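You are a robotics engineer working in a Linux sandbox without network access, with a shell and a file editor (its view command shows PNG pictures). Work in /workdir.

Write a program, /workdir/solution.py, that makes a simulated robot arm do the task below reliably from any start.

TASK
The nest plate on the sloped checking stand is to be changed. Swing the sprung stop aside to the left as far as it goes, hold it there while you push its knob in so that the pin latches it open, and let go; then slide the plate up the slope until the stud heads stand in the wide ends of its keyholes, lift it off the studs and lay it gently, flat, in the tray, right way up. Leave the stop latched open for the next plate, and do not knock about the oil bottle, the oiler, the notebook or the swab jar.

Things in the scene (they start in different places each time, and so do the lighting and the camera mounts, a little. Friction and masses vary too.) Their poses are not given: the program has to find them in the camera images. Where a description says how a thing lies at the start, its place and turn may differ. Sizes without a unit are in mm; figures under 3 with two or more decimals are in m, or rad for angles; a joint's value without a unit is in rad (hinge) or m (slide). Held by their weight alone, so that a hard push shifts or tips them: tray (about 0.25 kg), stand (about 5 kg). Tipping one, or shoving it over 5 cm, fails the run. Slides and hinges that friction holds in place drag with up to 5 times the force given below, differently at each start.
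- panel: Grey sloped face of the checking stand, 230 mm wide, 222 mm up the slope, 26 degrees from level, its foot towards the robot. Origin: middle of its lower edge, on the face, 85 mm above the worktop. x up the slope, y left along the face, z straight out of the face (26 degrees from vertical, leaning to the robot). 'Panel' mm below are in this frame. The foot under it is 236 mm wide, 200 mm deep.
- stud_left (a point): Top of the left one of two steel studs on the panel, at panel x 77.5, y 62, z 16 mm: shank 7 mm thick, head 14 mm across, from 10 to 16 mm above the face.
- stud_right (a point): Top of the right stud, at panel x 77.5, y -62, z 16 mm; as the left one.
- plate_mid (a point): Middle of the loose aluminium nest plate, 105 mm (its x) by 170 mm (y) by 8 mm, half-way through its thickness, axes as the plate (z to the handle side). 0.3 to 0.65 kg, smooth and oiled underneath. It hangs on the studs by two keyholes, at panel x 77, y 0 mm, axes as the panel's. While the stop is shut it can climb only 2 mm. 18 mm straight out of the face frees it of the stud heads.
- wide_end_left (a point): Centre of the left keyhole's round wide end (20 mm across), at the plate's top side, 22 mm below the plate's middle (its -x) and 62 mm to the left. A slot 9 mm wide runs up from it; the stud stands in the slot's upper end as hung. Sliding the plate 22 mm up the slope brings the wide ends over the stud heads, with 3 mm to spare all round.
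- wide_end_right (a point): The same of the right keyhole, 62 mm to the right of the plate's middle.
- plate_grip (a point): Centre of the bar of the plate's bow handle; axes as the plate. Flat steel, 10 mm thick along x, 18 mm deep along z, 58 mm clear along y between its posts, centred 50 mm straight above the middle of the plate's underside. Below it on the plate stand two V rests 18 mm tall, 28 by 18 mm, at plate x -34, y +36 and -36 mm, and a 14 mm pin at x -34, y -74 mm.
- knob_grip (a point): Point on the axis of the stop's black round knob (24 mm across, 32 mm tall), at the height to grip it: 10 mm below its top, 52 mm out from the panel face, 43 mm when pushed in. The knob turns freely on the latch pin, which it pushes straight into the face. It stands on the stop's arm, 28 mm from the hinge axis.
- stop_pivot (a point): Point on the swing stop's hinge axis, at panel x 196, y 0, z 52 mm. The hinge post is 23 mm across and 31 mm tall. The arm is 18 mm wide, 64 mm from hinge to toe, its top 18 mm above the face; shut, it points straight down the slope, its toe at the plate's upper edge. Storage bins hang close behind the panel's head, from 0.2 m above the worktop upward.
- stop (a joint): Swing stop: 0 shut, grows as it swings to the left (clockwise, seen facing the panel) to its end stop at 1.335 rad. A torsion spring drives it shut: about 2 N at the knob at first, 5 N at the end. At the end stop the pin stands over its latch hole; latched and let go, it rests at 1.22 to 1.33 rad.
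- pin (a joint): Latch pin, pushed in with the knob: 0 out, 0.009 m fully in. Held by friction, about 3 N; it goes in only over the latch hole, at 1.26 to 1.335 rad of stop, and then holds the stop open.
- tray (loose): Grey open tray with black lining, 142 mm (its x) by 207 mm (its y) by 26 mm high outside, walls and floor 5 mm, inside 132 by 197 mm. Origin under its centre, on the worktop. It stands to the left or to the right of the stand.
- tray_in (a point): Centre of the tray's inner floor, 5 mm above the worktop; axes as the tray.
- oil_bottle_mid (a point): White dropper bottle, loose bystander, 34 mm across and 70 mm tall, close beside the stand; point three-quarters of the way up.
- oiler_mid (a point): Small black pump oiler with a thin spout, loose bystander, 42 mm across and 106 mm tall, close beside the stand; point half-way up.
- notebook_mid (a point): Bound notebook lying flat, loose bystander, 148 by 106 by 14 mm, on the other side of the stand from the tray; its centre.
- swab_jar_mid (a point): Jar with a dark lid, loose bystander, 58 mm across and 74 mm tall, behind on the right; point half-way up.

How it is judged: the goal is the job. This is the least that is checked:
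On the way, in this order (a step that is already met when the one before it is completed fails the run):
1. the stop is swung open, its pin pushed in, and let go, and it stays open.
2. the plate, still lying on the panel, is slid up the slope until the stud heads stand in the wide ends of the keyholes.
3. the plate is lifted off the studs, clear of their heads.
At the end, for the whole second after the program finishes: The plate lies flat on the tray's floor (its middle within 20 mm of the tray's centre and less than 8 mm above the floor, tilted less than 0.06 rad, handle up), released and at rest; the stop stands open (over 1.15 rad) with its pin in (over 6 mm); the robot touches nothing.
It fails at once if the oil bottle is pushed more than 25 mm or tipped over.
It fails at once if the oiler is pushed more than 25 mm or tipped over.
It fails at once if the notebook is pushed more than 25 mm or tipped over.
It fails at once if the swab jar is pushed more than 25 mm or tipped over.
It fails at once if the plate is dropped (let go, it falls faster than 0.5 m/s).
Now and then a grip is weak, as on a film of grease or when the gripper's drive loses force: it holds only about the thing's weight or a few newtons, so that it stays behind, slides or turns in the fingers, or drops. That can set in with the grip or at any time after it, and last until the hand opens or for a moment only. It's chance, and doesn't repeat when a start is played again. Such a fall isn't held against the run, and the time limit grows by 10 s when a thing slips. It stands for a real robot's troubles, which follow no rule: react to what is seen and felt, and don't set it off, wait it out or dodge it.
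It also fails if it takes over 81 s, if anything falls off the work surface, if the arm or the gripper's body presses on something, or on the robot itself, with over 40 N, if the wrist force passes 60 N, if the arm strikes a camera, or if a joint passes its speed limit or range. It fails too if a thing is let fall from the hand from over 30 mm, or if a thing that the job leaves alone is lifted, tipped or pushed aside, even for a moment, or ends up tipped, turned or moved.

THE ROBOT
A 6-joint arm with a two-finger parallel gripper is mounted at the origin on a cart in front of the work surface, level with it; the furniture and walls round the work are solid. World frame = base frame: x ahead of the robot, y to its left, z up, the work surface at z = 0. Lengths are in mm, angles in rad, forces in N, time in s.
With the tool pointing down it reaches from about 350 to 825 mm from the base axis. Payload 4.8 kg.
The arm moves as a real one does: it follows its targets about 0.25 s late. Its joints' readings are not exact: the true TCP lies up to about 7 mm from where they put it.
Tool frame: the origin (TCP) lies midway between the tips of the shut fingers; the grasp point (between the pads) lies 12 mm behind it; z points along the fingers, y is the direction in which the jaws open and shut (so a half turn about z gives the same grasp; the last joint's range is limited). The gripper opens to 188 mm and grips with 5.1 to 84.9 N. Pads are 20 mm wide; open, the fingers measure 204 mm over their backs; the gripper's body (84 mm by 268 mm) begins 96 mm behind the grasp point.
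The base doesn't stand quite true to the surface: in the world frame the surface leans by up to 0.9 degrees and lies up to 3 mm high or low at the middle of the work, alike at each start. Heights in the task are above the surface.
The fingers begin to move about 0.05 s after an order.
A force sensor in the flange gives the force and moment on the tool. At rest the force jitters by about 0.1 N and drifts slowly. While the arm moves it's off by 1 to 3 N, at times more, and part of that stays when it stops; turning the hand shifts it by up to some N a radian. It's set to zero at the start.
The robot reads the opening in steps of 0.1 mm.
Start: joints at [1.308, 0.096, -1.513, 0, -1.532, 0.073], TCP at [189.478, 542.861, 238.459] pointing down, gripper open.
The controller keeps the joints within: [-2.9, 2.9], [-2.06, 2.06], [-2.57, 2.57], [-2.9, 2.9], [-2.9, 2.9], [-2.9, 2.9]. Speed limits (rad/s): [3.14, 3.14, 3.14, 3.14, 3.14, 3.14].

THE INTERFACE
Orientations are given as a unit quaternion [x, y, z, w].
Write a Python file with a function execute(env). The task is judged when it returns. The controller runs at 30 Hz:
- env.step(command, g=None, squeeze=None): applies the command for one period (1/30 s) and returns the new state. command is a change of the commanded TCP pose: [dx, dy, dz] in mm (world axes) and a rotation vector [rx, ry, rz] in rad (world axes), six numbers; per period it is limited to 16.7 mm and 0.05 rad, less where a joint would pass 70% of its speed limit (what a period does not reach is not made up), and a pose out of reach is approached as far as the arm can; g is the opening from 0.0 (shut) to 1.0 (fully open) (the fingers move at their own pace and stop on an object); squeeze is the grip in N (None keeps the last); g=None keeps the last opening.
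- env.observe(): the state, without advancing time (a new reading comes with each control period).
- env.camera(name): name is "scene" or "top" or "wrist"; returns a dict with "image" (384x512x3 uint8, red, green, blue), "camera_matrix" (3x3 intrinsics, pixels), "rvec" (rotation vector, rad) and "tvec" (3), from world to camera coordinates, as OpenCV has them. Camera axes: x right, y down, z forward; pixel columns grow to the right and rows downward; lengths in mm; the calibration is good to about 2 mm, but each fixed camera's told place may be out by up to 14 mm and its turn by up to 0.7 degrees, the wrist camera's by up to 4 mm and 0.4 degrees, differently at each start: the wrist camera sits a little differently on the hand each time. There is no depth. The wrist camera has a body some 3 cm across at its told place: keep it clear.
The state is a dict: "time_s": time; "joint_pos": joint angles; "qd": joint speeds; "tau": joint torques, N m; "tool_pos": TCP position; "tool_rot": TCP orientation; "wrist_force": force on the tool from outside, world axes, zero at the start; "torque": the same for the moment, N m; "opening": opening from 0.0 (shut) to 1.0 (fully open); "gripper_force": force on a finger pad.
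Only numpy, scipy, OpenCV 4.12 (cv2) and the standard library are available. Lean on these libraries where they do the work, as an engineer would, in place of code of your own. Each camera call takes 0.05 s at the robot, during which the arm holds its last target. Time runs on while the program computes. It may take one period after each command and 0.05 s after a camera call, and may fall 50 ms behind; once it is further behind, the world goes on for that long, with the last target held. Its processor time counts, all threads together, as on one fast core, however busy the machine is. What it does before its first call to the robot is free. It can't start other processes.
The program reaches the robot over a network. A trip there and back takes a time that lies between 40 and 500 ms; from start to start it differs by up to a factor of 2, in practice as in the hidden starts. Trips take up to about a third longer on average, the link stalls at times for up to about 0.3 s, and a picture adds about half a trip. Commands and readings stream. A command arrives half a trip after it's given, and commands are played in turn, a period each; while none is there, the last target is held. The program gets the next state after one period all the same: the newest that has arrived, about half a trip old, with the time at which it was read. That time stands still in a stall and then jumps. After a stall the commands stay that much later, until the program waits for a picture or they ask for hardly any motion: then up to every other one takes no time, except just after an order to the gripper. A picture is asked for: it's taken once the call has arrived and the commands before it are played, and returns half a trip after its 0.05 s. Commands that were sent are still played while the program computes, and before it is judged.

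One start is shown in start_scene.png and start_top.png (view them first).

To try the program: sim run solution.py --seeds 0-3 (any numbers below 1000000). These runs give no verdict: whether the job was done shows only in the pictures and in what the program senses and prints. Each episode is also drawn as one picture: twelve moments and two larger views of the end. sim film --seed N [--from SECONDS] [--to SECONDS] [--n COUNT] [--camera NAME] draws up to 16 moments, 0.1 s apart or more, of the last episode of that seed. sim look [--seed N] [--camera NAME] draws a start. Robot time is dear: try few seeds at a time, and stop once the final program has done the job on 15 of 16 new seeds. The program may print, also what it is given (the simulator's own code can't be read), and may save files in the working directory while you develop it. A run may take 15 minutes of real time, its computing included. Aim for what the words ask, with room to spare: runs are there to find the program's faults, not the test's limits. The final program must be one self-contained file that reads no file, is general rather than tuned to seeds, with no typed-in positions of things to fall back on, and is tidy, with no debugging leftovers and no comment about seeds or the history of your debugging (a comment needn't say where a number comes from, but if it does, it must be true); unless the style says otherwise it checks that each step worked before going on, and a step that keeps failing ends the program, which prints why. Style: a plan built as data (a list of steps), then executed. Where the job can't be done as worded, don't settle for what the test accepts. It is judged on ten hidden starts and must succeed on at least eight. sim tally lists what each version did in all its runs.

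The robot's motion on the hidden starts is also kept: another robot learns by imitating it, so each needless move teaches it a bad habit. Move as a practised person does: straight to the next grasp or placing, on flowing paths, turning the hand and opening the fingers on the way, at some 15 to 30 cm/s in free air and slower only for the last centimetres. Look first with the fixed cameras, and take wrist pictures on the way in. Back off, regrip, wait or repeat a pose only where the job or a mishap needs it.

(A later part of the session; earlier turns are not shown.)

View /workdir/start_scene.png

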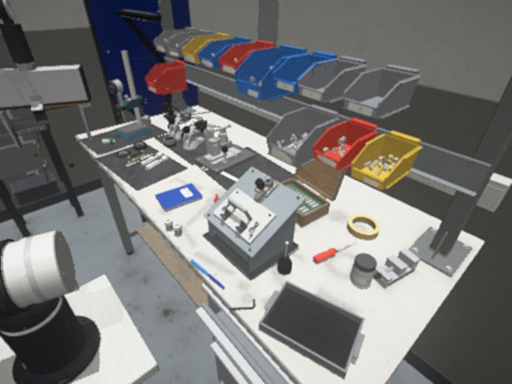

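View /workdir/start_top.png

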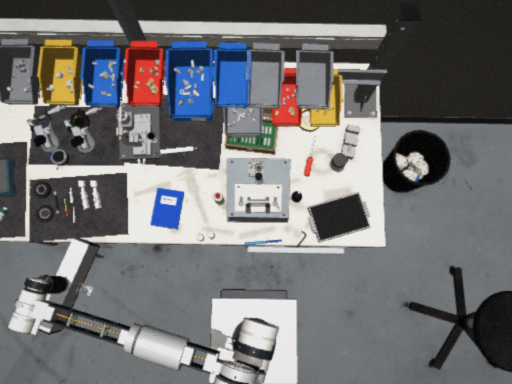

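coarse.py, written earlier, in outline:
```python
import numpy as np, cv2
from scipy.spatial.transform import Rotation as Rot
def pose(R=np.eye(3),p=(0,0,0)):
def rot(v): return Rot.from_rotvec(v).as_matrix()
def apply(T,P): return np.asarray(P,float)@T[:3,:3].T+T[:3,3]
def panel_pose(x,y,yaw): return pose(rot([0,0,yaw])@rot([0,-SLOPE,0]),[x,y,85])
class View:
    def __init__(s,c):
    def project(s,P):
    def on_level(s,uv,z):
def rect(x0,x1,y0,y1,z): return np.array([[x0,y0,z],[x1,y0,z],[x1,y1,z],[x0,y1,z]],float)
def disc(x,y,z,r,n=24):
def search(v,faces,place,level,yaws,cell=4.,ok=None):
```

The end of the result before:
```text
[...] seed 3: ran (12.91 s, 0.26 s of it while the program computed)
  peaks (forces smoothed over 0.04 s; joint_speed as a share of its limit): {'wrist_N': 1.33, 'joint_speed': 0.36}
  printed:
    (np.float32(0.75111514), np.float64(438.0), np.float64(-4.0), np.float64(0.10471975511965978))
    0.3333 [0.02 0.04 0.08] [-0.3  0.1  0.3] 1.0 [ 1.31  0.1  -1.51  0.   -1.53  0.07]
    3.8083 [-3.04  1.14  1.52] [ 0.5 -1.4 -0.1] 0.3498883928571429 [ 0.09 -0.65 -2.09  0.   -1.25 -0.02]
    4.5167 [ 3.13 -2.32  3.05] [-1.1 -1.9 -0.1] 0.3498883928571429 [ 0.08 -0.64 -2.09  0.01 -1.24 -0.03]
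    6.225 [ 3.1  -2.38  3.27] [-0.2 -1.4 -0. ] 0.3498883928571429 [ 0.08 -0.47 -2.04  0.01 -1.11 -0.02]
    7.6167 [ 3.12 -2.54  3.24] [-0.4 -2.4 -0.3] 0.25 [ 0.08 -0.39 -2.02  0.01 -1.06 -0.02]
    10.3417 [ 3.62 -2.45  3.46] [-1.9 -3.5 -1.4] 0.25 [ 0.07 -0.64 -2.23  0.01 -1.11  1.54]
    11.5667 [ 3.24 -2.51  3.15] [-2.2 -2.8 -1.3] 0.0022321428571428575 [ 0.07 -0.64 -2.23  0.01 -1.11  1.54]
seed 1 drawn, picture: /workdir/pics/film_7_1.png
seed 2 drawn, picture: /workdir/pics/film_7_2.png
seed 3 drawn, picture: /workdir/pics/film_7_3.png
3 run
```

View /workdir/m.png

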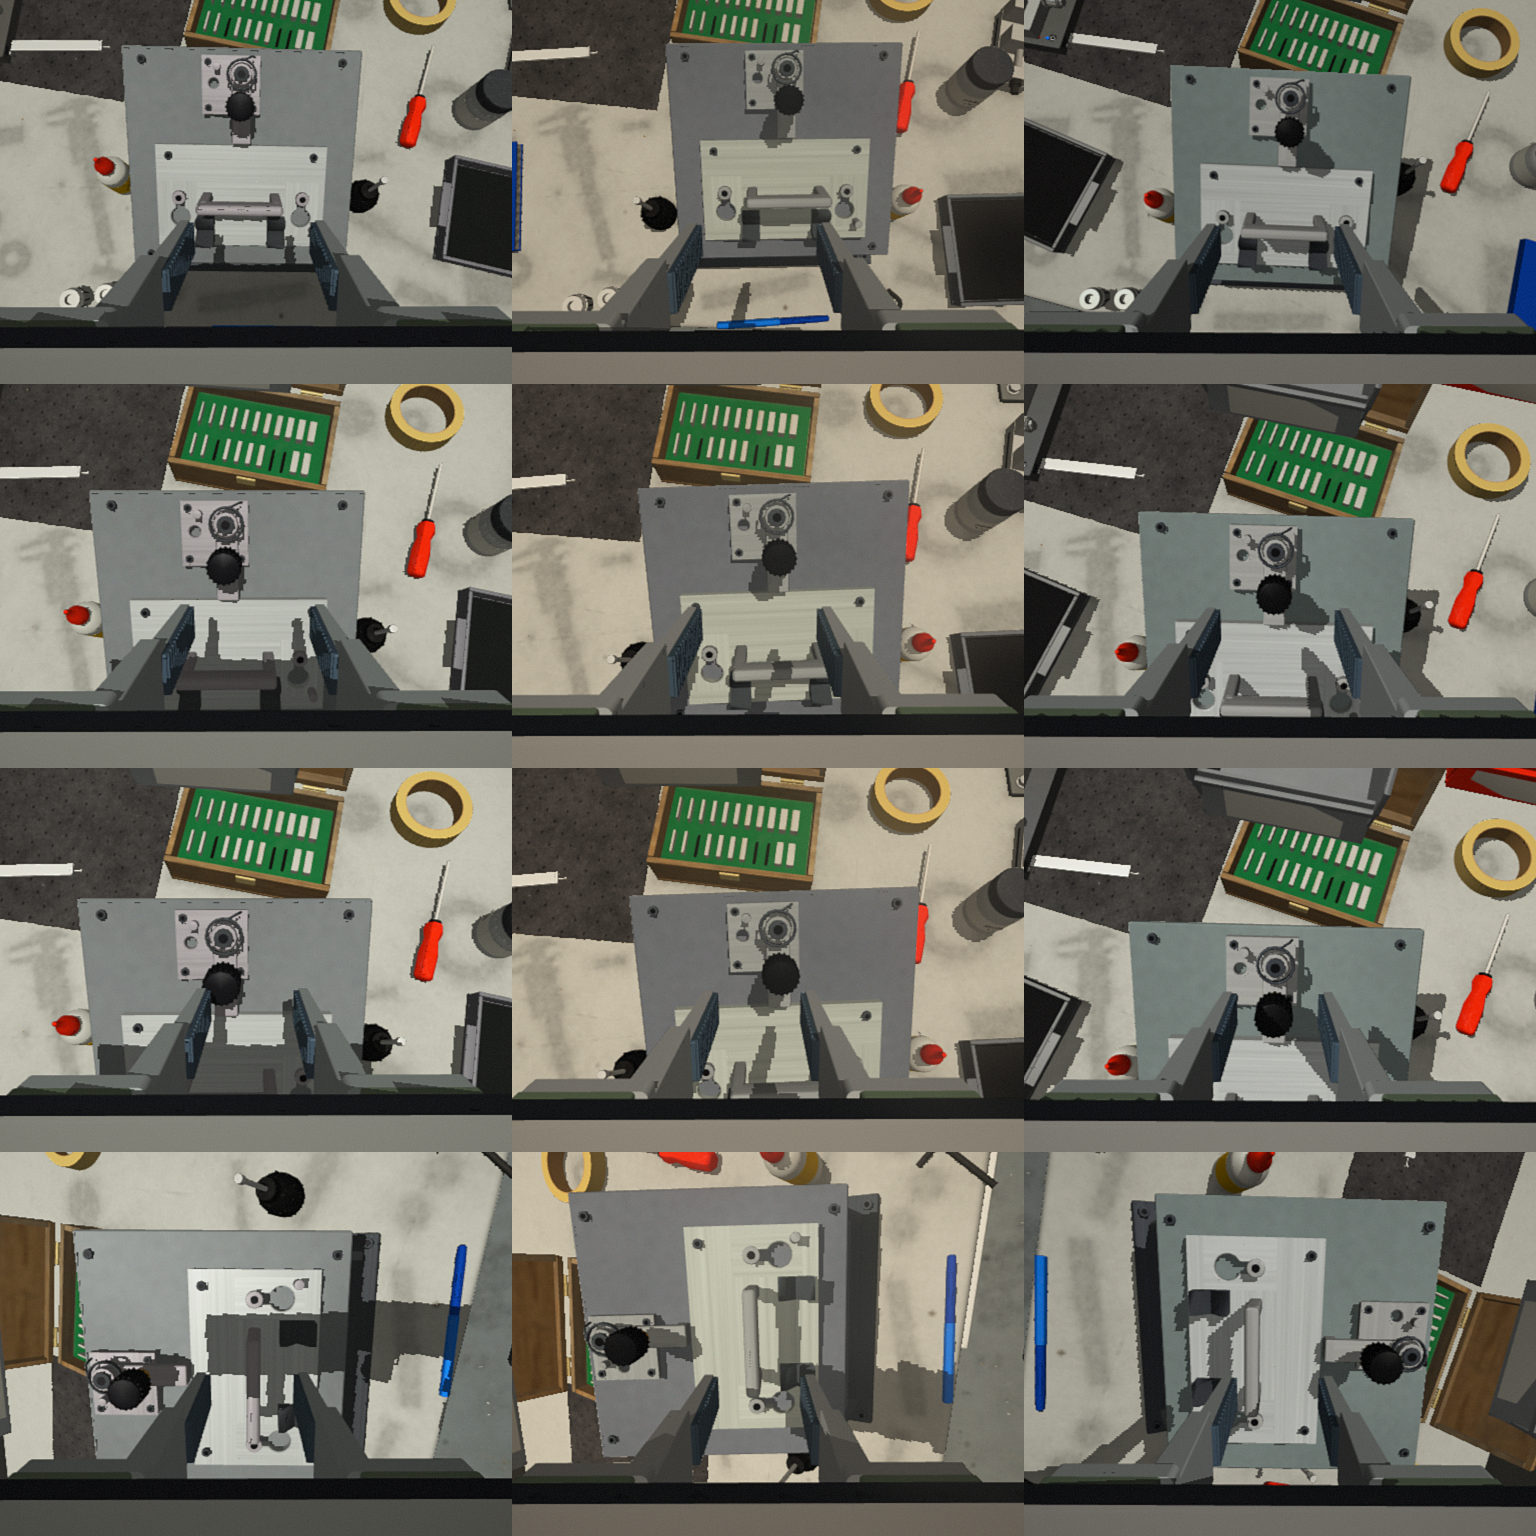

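```bash
cd /workdir; python3 -c "
import pickle,glob,cv2,numpy as np
D=[pickle.load(open(f,'rb')) for f in sorted(glob.glob('d/p1*'))]
z=lambda d,i,r:cv2.resize(((d['shots'][i][0]['image'][r][...,::-1]/255.)**.7*255).astype(np.uint8),None,fx=5,fy=5,interpolation=cv2.INTER_CUBIC)
cv2.imwrite('a.png',z(D[1],2,np.s_[30:384,110:430]))
cv2.imwrite('b.png',np.vstack([np.hstack([z(d,i,np.s_[200:384,170:330]) for i in (5,6)]) for d in D[:2]]))
l=D[0]['log']
for s,k,T in l[:130:4]: print(round(s['time_s'],3),round(k,4),s['tool_pos'].round(1),s['wrist_force'].round(1),round(s['opening'],3))
for s,k,T in l[-30:]: print(round(s['time_s'],3),round(s['opening']*188,1),s['gripper_force'])
"
```

View /workdir/a.png

View /workdir/b.png

View /workdir/pics/film_7_2.png

```text
0.617 0.0004 [186.3 545.4 235.4] [-0.5 -0.4  0.2] 1.0
0.758 0.0032 [186.3 545.4 235.4] [-0.3 -0.4 -0.4] 0.995
0.9 0.0057 [186.3 545.4 235.4] [-0.4  0.  -0.4] 0.85
1.025 0.008 [188.6 543.1 238.5] [-0.2  0.4 -0.3] 0.691
1.158 0.01 [193.3 534.  239.6] [-0.   0.3 -1.5] 0.52
1.283 0.0117 [199.9 521.8 240.9] [ 0.2  0.  -1.3] 0.376
1.417 0.0132 [208.9 504.8 242.8] [ 0.1  0.5 -1.1] 0.352
1.567 0.0144 [221.2 480.7 245.4] [-0.9 -0.5 -0.1] 0.35
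1.683 0.0154 [231.7 456.6 247.6] [ 1.3  0.4 -0.2] 0.35
1.825 0.0161 [246.8 426.  250.7] [-0.4 -0.  -0.3] 0.35
1.958 0.0165 [262.6 395.  253.7] [ 1.3 -1.8 -1.5] 0.35
2.1 0.0167 [280.5 359.8 257.1] [-1.6 -1.  -0.5] 0.35
2.225 0.0166 [296.9 327.4 260. ] [ 0.5 -0.5 -0.2] 0.35
2.358 0.0162 [314.9 291.9 263.2] [ 0.7 -0.6 -1.6] 0.35
2.492 0.0156 [333.  256.1 266.3] [-0.8 -1.1 -1. ] 0.35
2.625 0.0147 [351.1 220.4 269.4] [ 1.3 -1.1 -1.8] 0.35
2.758 0.0135 [369.4 184.5 272.8] [ 0.3 -1.3  0.9] 0.35
2.892 0.0121 [386.  150.9 275.6] [-0.3 -1.2 -1.3] 0.35
3.025 0.0104 [401.5 119.3 278.4] [ 0.1 -2.2 -0.3] 0.35
3.158 0.0085 [415.8  90.1 280.9] [-0.7 -1.5 -1.3] 0.35
3.3 0.0063 [428.7  61.7 283. ] [ 0.8 -2.3 -0.4] 0.35
3.417 0.0038 [437.2  40.2 282.9] [-0.4 -1.7 -0.8] 0.35
3.558 0.0011 [446.7  19.2 284.5] [-0.4 -1.  -0.2] 0.35
3.917 0.0554 [462.1  -2.6 288.3] [ 0.2 -1.3 -0.3] 0.35
4.05 0.0981 [464.   -3.5 288.7] [-0.5 -1.7 -0.2] 0.35
4.175 0.0839 [464.7  -3.6 288.8] [-0.2 -1.7  0. ] 0.35
4.308 0.0127 [465.1  -3.7 289. ] [-0.3 -2.1 -0. ] 0.35
4.642 0.0206 [465.4  -3.8 289.1] [-1.2 -1.9  0.2] 0.35
4.767 0.0375 [465.6  -3.9 289.1] [-1.2 -1.7  0.3] 0.35
4.9 0.0473 [467.7  -3.7 288. ] [-1.4 -1.7 -0.1] 0.35
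5.042 0.0499 [473.4  -3.3 284.6] [ 0.2 -2.  -0.3] 0.35
5.175 0.0455 [482.1  -2.7 279.4] [-0.2 -2.4 -1. ] 0.35
5.308 0.0339 [492.9  -1.9 273. ] [ 0.5 -2.3  0.1] 0.35
10.367 47.0 0.0
10.4 47.0 0.0
10.442 47.0 0.0
10.467 47.0 0.0
10.492 46.7 0.0
10.542 40.3 0.0
10.575 33.8 0.0
10.6 28.4 0.0
10.633 20.8 0.0
10.667 13.0 0.0
10.7 6.5 0.0
10.733 3.3 0.0
10.767 1.6 0.0
10.792 0.9 0.0
10.833 0.4 0.0
10.875 0.4 0.0
10.9 0.4 0.0
10.933 0.4 0.0
10.967 0.4 0.0
11.0 0.4 0.0
11.033 0.4 0.0
11.067 0.4 0.0
11.083 0.4 0.0
11.083 0.4 0.0
11.167 0.4 0.0
11.208 0.4 0.0
11.242 0.4 0.0
11.275 0.4 0.0
11.3 0.4 0.0
11.342 0.4 0.0
```

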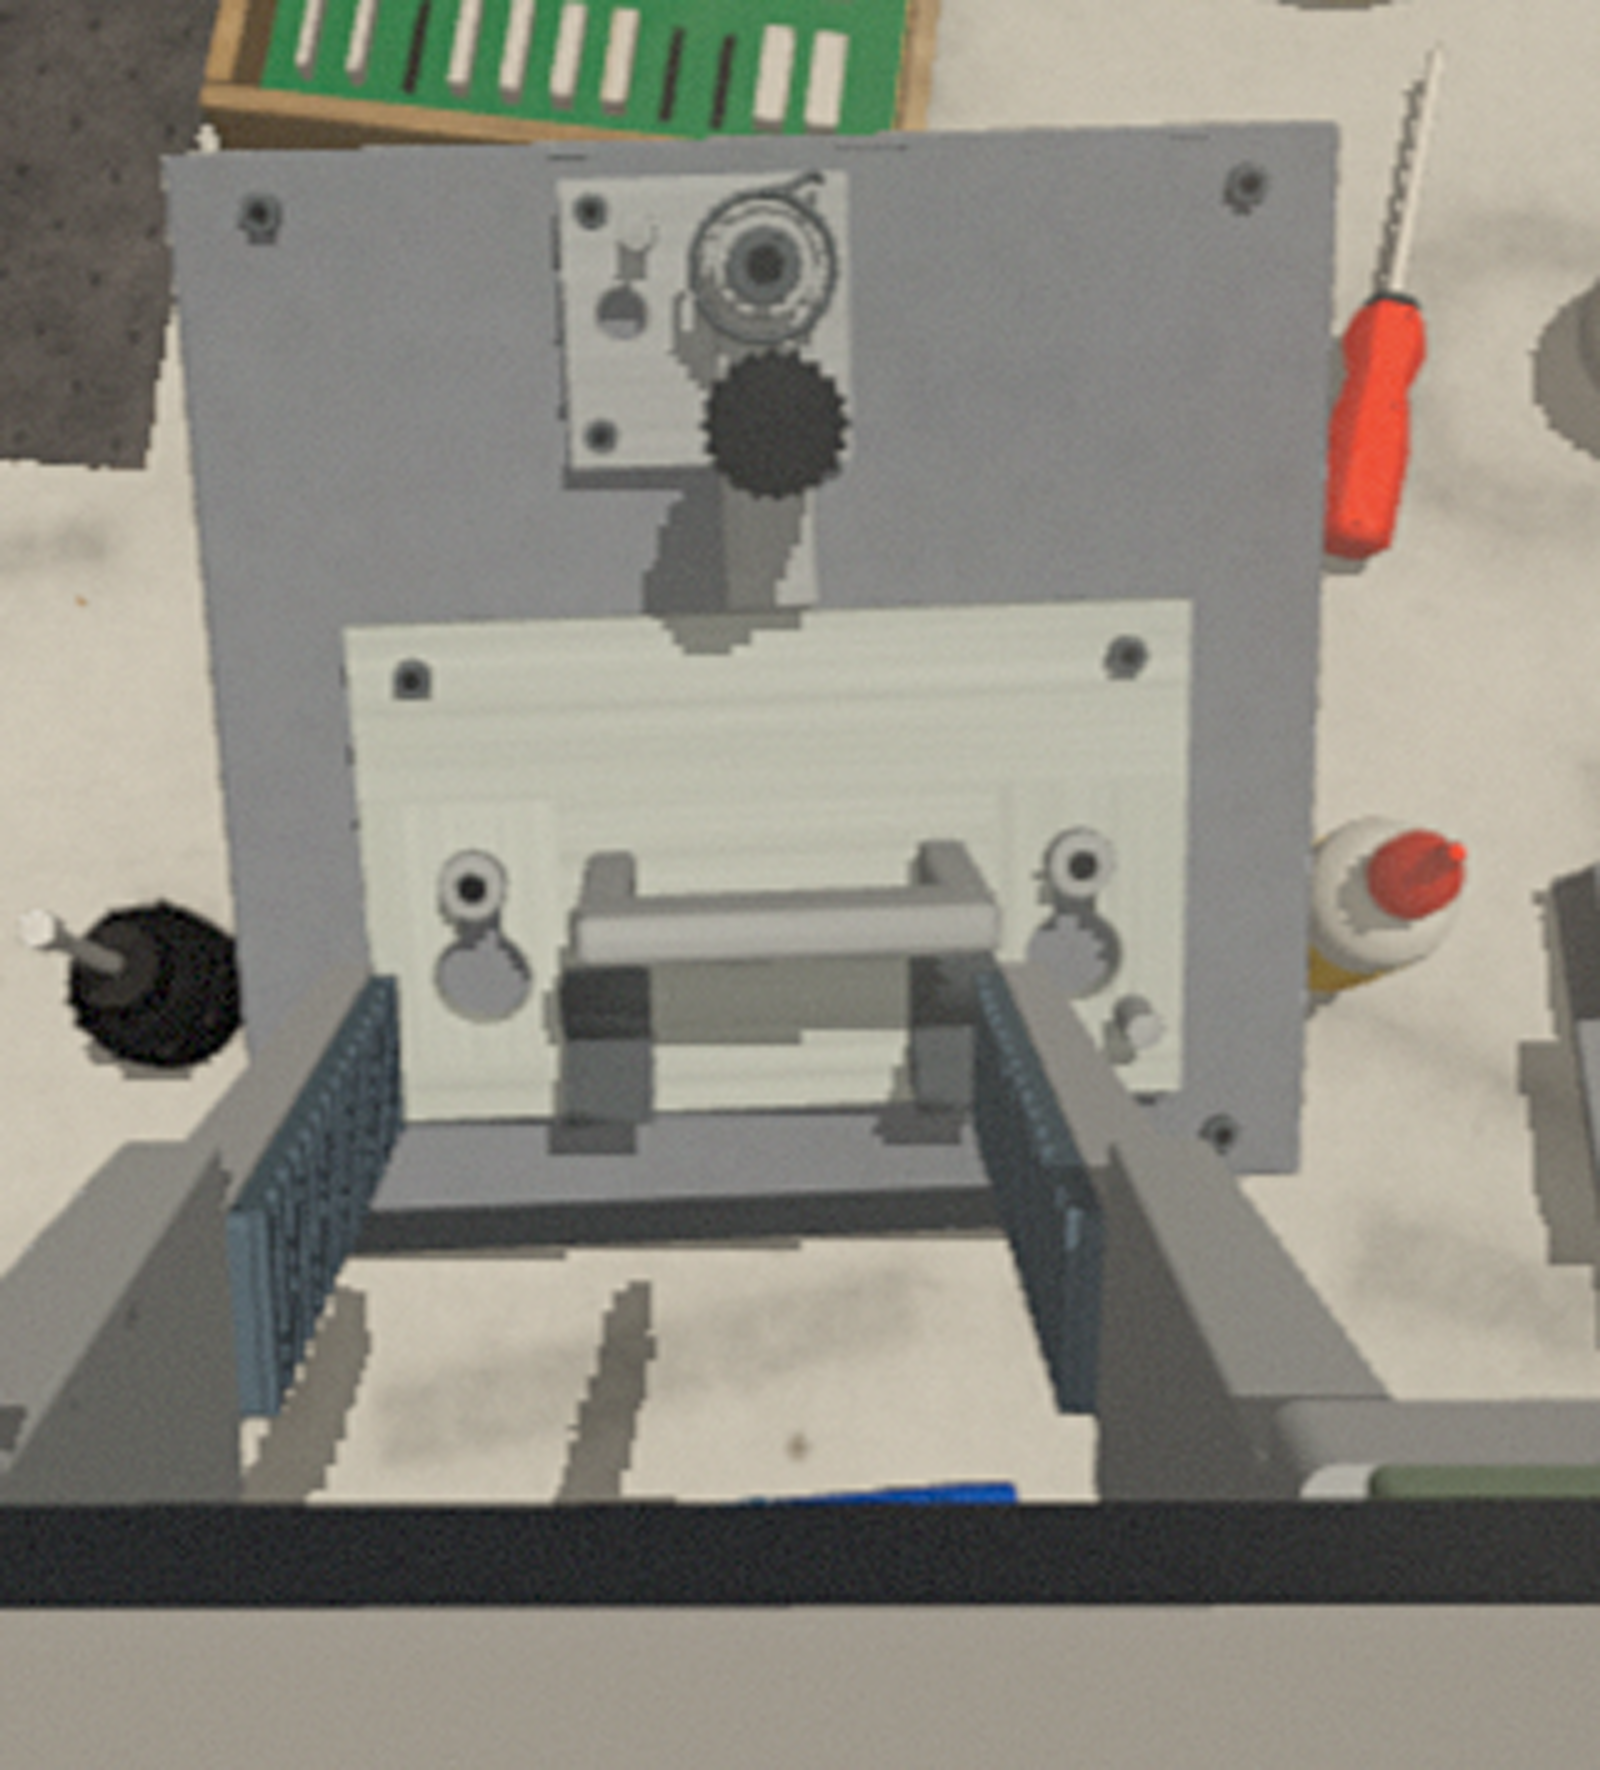

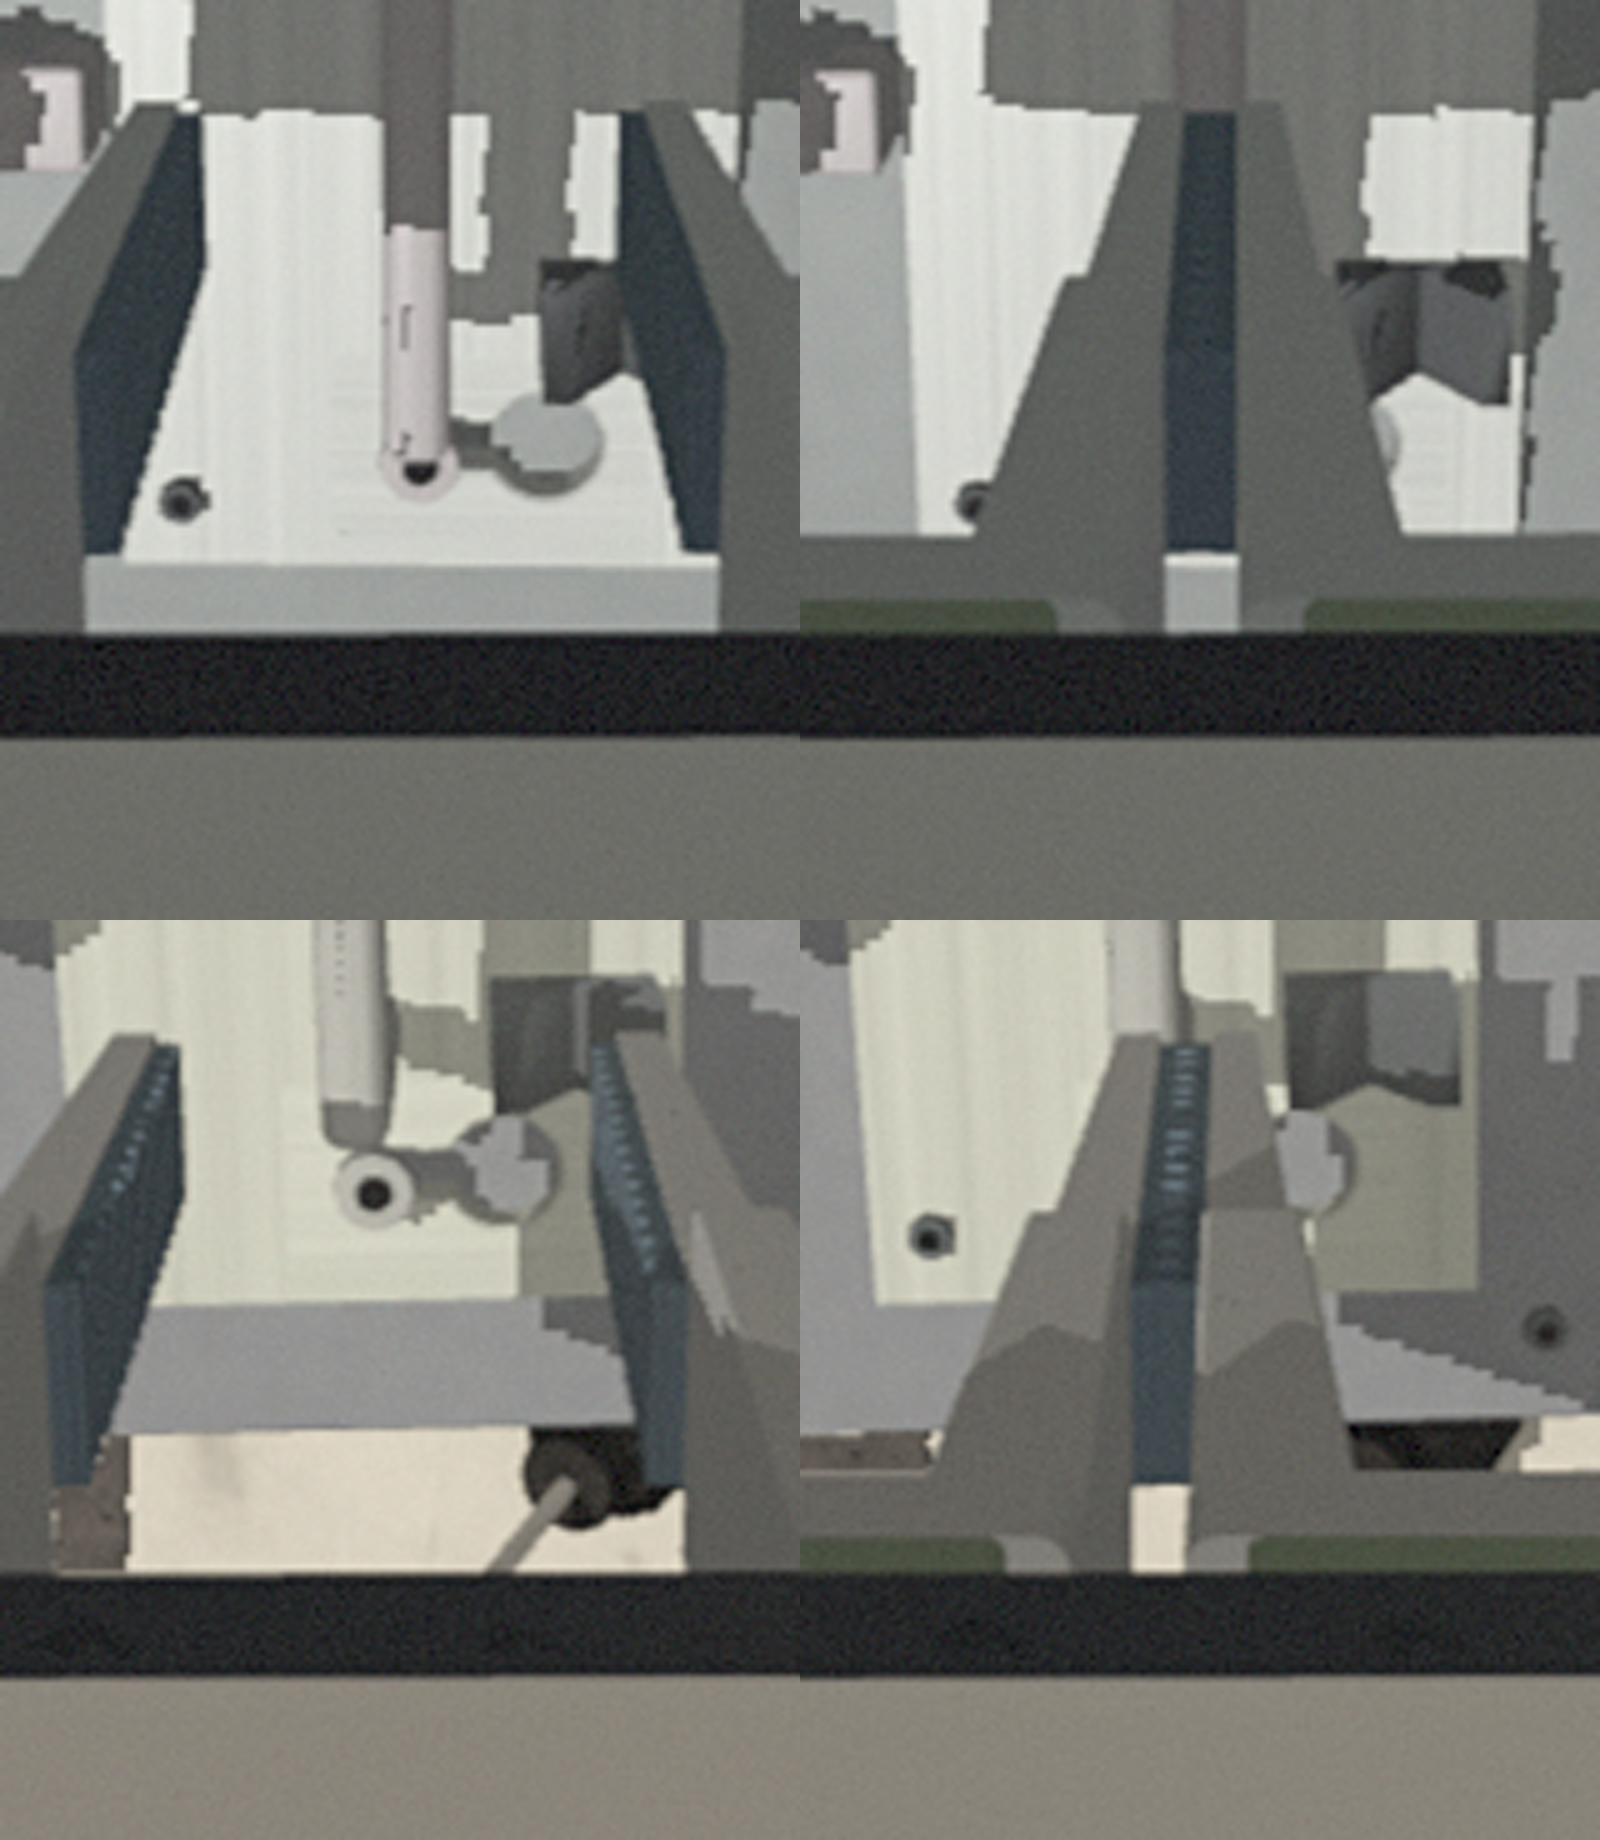

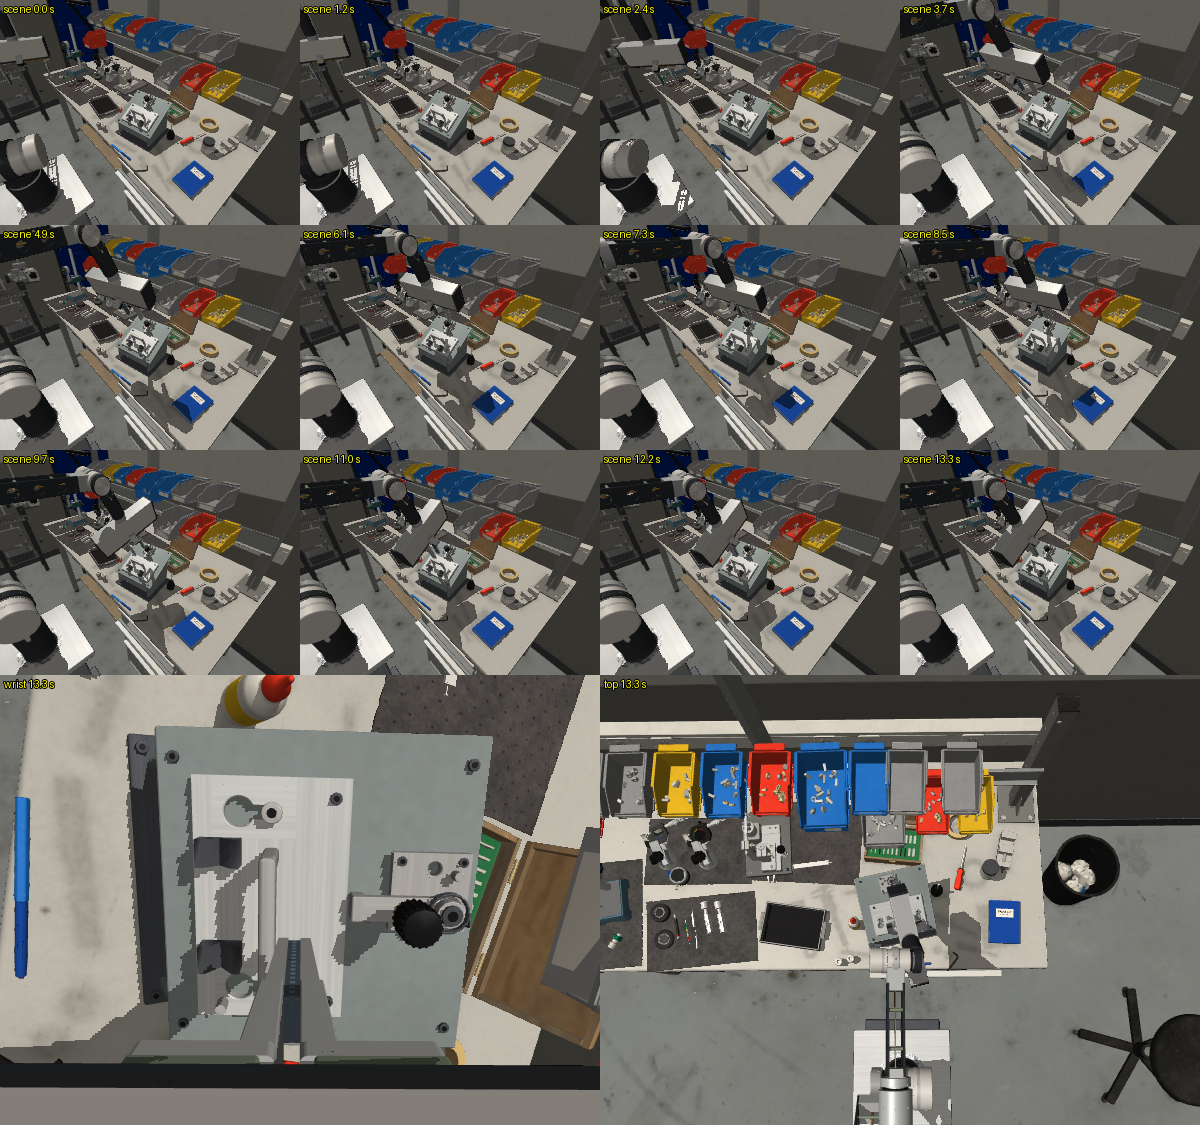

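```bash
cd /workdir; cat > fit1.py <<'E'
from coarse import *
import pickle,glob,time
from scipy.optimize import least_squares
def twist(v): return pose(rot(v[3:]),v[:3])
def outline(C,sign,step=4.,closed=True):
    rows=[]
    for a,b in list(zip(C,np.roll(C,-1,0)))[:None if closed else -1]:
        L=np.linalg.norm(b-a);n=max(1,int(L/step))
        for t in (np.arange(n)+.5)/n: rows.append(np.r_[a+t*(b-a),(b-a)/L,sign])
    return np.array(rows)
def hand_mask(v,Ttool,op):
    m=np.ones(v.grey.shape,np.uint8);m[300:]=0
    for s in(-1,1):
        P=[[x,s*(op/2+y),z] for x in(-14,14) for y,z in((-3,3),(11,3),(-3,-110),(25,-110))]
        cv2.fillConvexPoly(m,cv2.convexHull(v.project(apply(Ttool,P)).round().astype(np.int32)),0)
    return m
def edges(v,T,M,reach):
    P=apply(T,M[:,:3]);uv=v.project(P);t=v.project(P+M[:,3:6]@T[:3,:3].T)-uv;t/=np.linalg.norm(t,axis=1)[:,None]
    n=np.c_[t[:,1],-t[:,0]]
    s=np.arange(-reach-1,reach+1.01,.5);g=0
    for k in(-1,0,1):
        q=(uv[:,None]+k*t[:,None]+s[None,:,None]*n[:,None]).astype(np.float32)
        g=g+cv2.remap(v.rgb.astype(np.float32),q[...,0],q[...,1],cv2.INTER_CUBIC)/3
    d=g[:,2:]-g[:,:-2];s=s[1:-1]
    d=np.where(M[:,6:]==0,np.sqrt((d**2).mean(2)),d.mean(2)*M[:,6:])
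    pk=(d[:,1:-1]>=d[:,2:])&(d[:,1:-1]>d[:,:-2])
    sc=np.minimum(d[:,1:-1],25)*pk*np.exp(-.5*(s[1:-1]/reach)**2);i=sc.argmax(1)+1;r=np.arange(len(M))
    a,b,c=d[r,i-1],d[r,i],d[r,i+1];off=s[i]+.25*(a-c)/np.minimum(a-2*b+c,-1e-6)
    iu=uv.round().astype(int);ins=(iu>=3).all(1)&(iu<[509,381]).all(1);ins[ins]=v.mask[iu[ins,1],iu[ins,0]]>0
    ok=ins&(sc.max(1)>4)
    return M[ok,:3],(uv+off[:,None]*n)[ok],n[ok],ins.sum()
def fit(v,T,M,reaches=(25,25,12,6,3,2),sig=np.array([30,30,30,.02,.02,.1])):
    x=np.zeros(6)
    for re in reaches:
        P,uv,n,N=edges(v,T@twist(x),M,re)
        f=lambda x:np.r_[((v.project(apply(T@twist(x),P))-uv)*n).sum(1),x/sig*.3]
        r=least_squares(f,x,loss='cauchy',f_scale=re/5,x_scale=sig,max_nfev=15);x=r.x
    return T@twist(x),(np.abs(r.fun[:-6])<1).sum()/N,np.median(np.abs(r.fun[:-6])),uv
PANEL=outline(rect(0,222,-115,115,0),0);PL=outline(rect(24.5,129.5,-85,85,8),1)
D=[pickle.load(open(f,'rb')) for f in sorted(glob.glob('d/p1*'))]
c,s,_=D[0]['shots'][0];MOUNT=np.linalg.inv(pose(Rot.from_quat(s['tool_rot']).as_matrix(),s['tool_pos']))@View(c).T
if __name__=='__main__':
  ims=[];res=[]
  for d in D:
    T=d['P'];row=[];rr=[]
    for c,s,_ in d['shots'][1:]:
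        v=View(c);v.mask=hand_mask(v,v.T@np.linalg.inv(MOUNT),s['opening']*188);t=time.time()
        T,q,m,uv=fit(v,T,np.vstack([PANEL,PL]));rr.append(T)
        print(apply(T,[120,0,0]).round(2),np.degrees(Rot.from_matrix(T[:3,:3]).as_euler('xyz')).round(2),round(q,2),round(m,2),round(time.time()-t,3))
        im=cv2.resize(v.rgb[...,::-1],None,fx=2,fy=2)
        for p in uv: cv2.circle(im,tuple((p*2+.5).round().astype(int)),1,(0,0,255))
        for F in(rect(0,222,-115,115,0),rect(24.5,129.5,-85,85,8)): cv2.polylines(im,[np.round(v.project(apply(T,F))*2+.5).astype(np.int32)],True,(0,255,0))
        row.append(im[:660,100:900])
    ims.append(np.hstack([row[0],row[4]]));res.append(rr);print()
  cv2.imwrite('m.png',np.vstack(ims));pickle.dump(res,open('d/fit1.pkl','wb'))
E
python3 fit1.py
```

View /workdir/m.png

```text
[547.85  27.13 138.8 ] [  0.57 -24.92   5.88] 0.95 0.22 0.053
[547.89  26.92 138.9 ] [  0.62 -25.23   5.86] 0.97 0.15 0.038
[547.49  26.83 139.04] [ -0.39 -25.03   5.87] 0.98 0.08 0.033
[547.45  26.88 139.34] [ -0.88 -24.98   5.94] 0.93 0.09 0.04
[546.92  25.56 139.23] [  0.53 -24.53   5.77] 0.97 0.17 0.05
[546.76  25.54 139.37] [  0.37 -24.54   5.74] 0.94 0.19 0.041

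[550.31 -24.46 136.18] [  0.65 -24.95   3.79] 0.97 0.2 0.042
[550.36 -24.65 136.22] [  0.7  -25.13   3.84] 0.97 0.21 0.034
[549.87 -25.65 136.17] [  0.97 -25.01   3.78] 0.98 0.15 0.035
[549.93 -26.78 136.41] [  2.06 -24.83   3.73] 0.94 0.13 0.036
[553.47 -26.39 138.33] [  0.83 -24.59   3.74] 0.94 0.22 0.037
[553.42 -26.42 138.17] [  0.87 -24.77   3.81] 0.99 0.21 0.035

[559.41  17.94 134.97] [  0.49 -25.62  12.18] 0.97 0.21 0.042
[559.26  18.   135.04] [  0.73 -25.53  12.16] 0.97 0.2 0.035
[558.92  18.66 134.57] [ -0.65 -25.61  12.23] 0.96 0.21 0.046
[559.66  16.51 134.35] [  2.59 -25.55  11.92] 0.88 0.17 0.043
[562.34  18.21 136.95] [  0.41 -25.01  12.17] 0.96 0.24 0.044
[562.36  18.25 136.79] [  0.63 -25.06  12.16] 0.95 0.23 0.039
```

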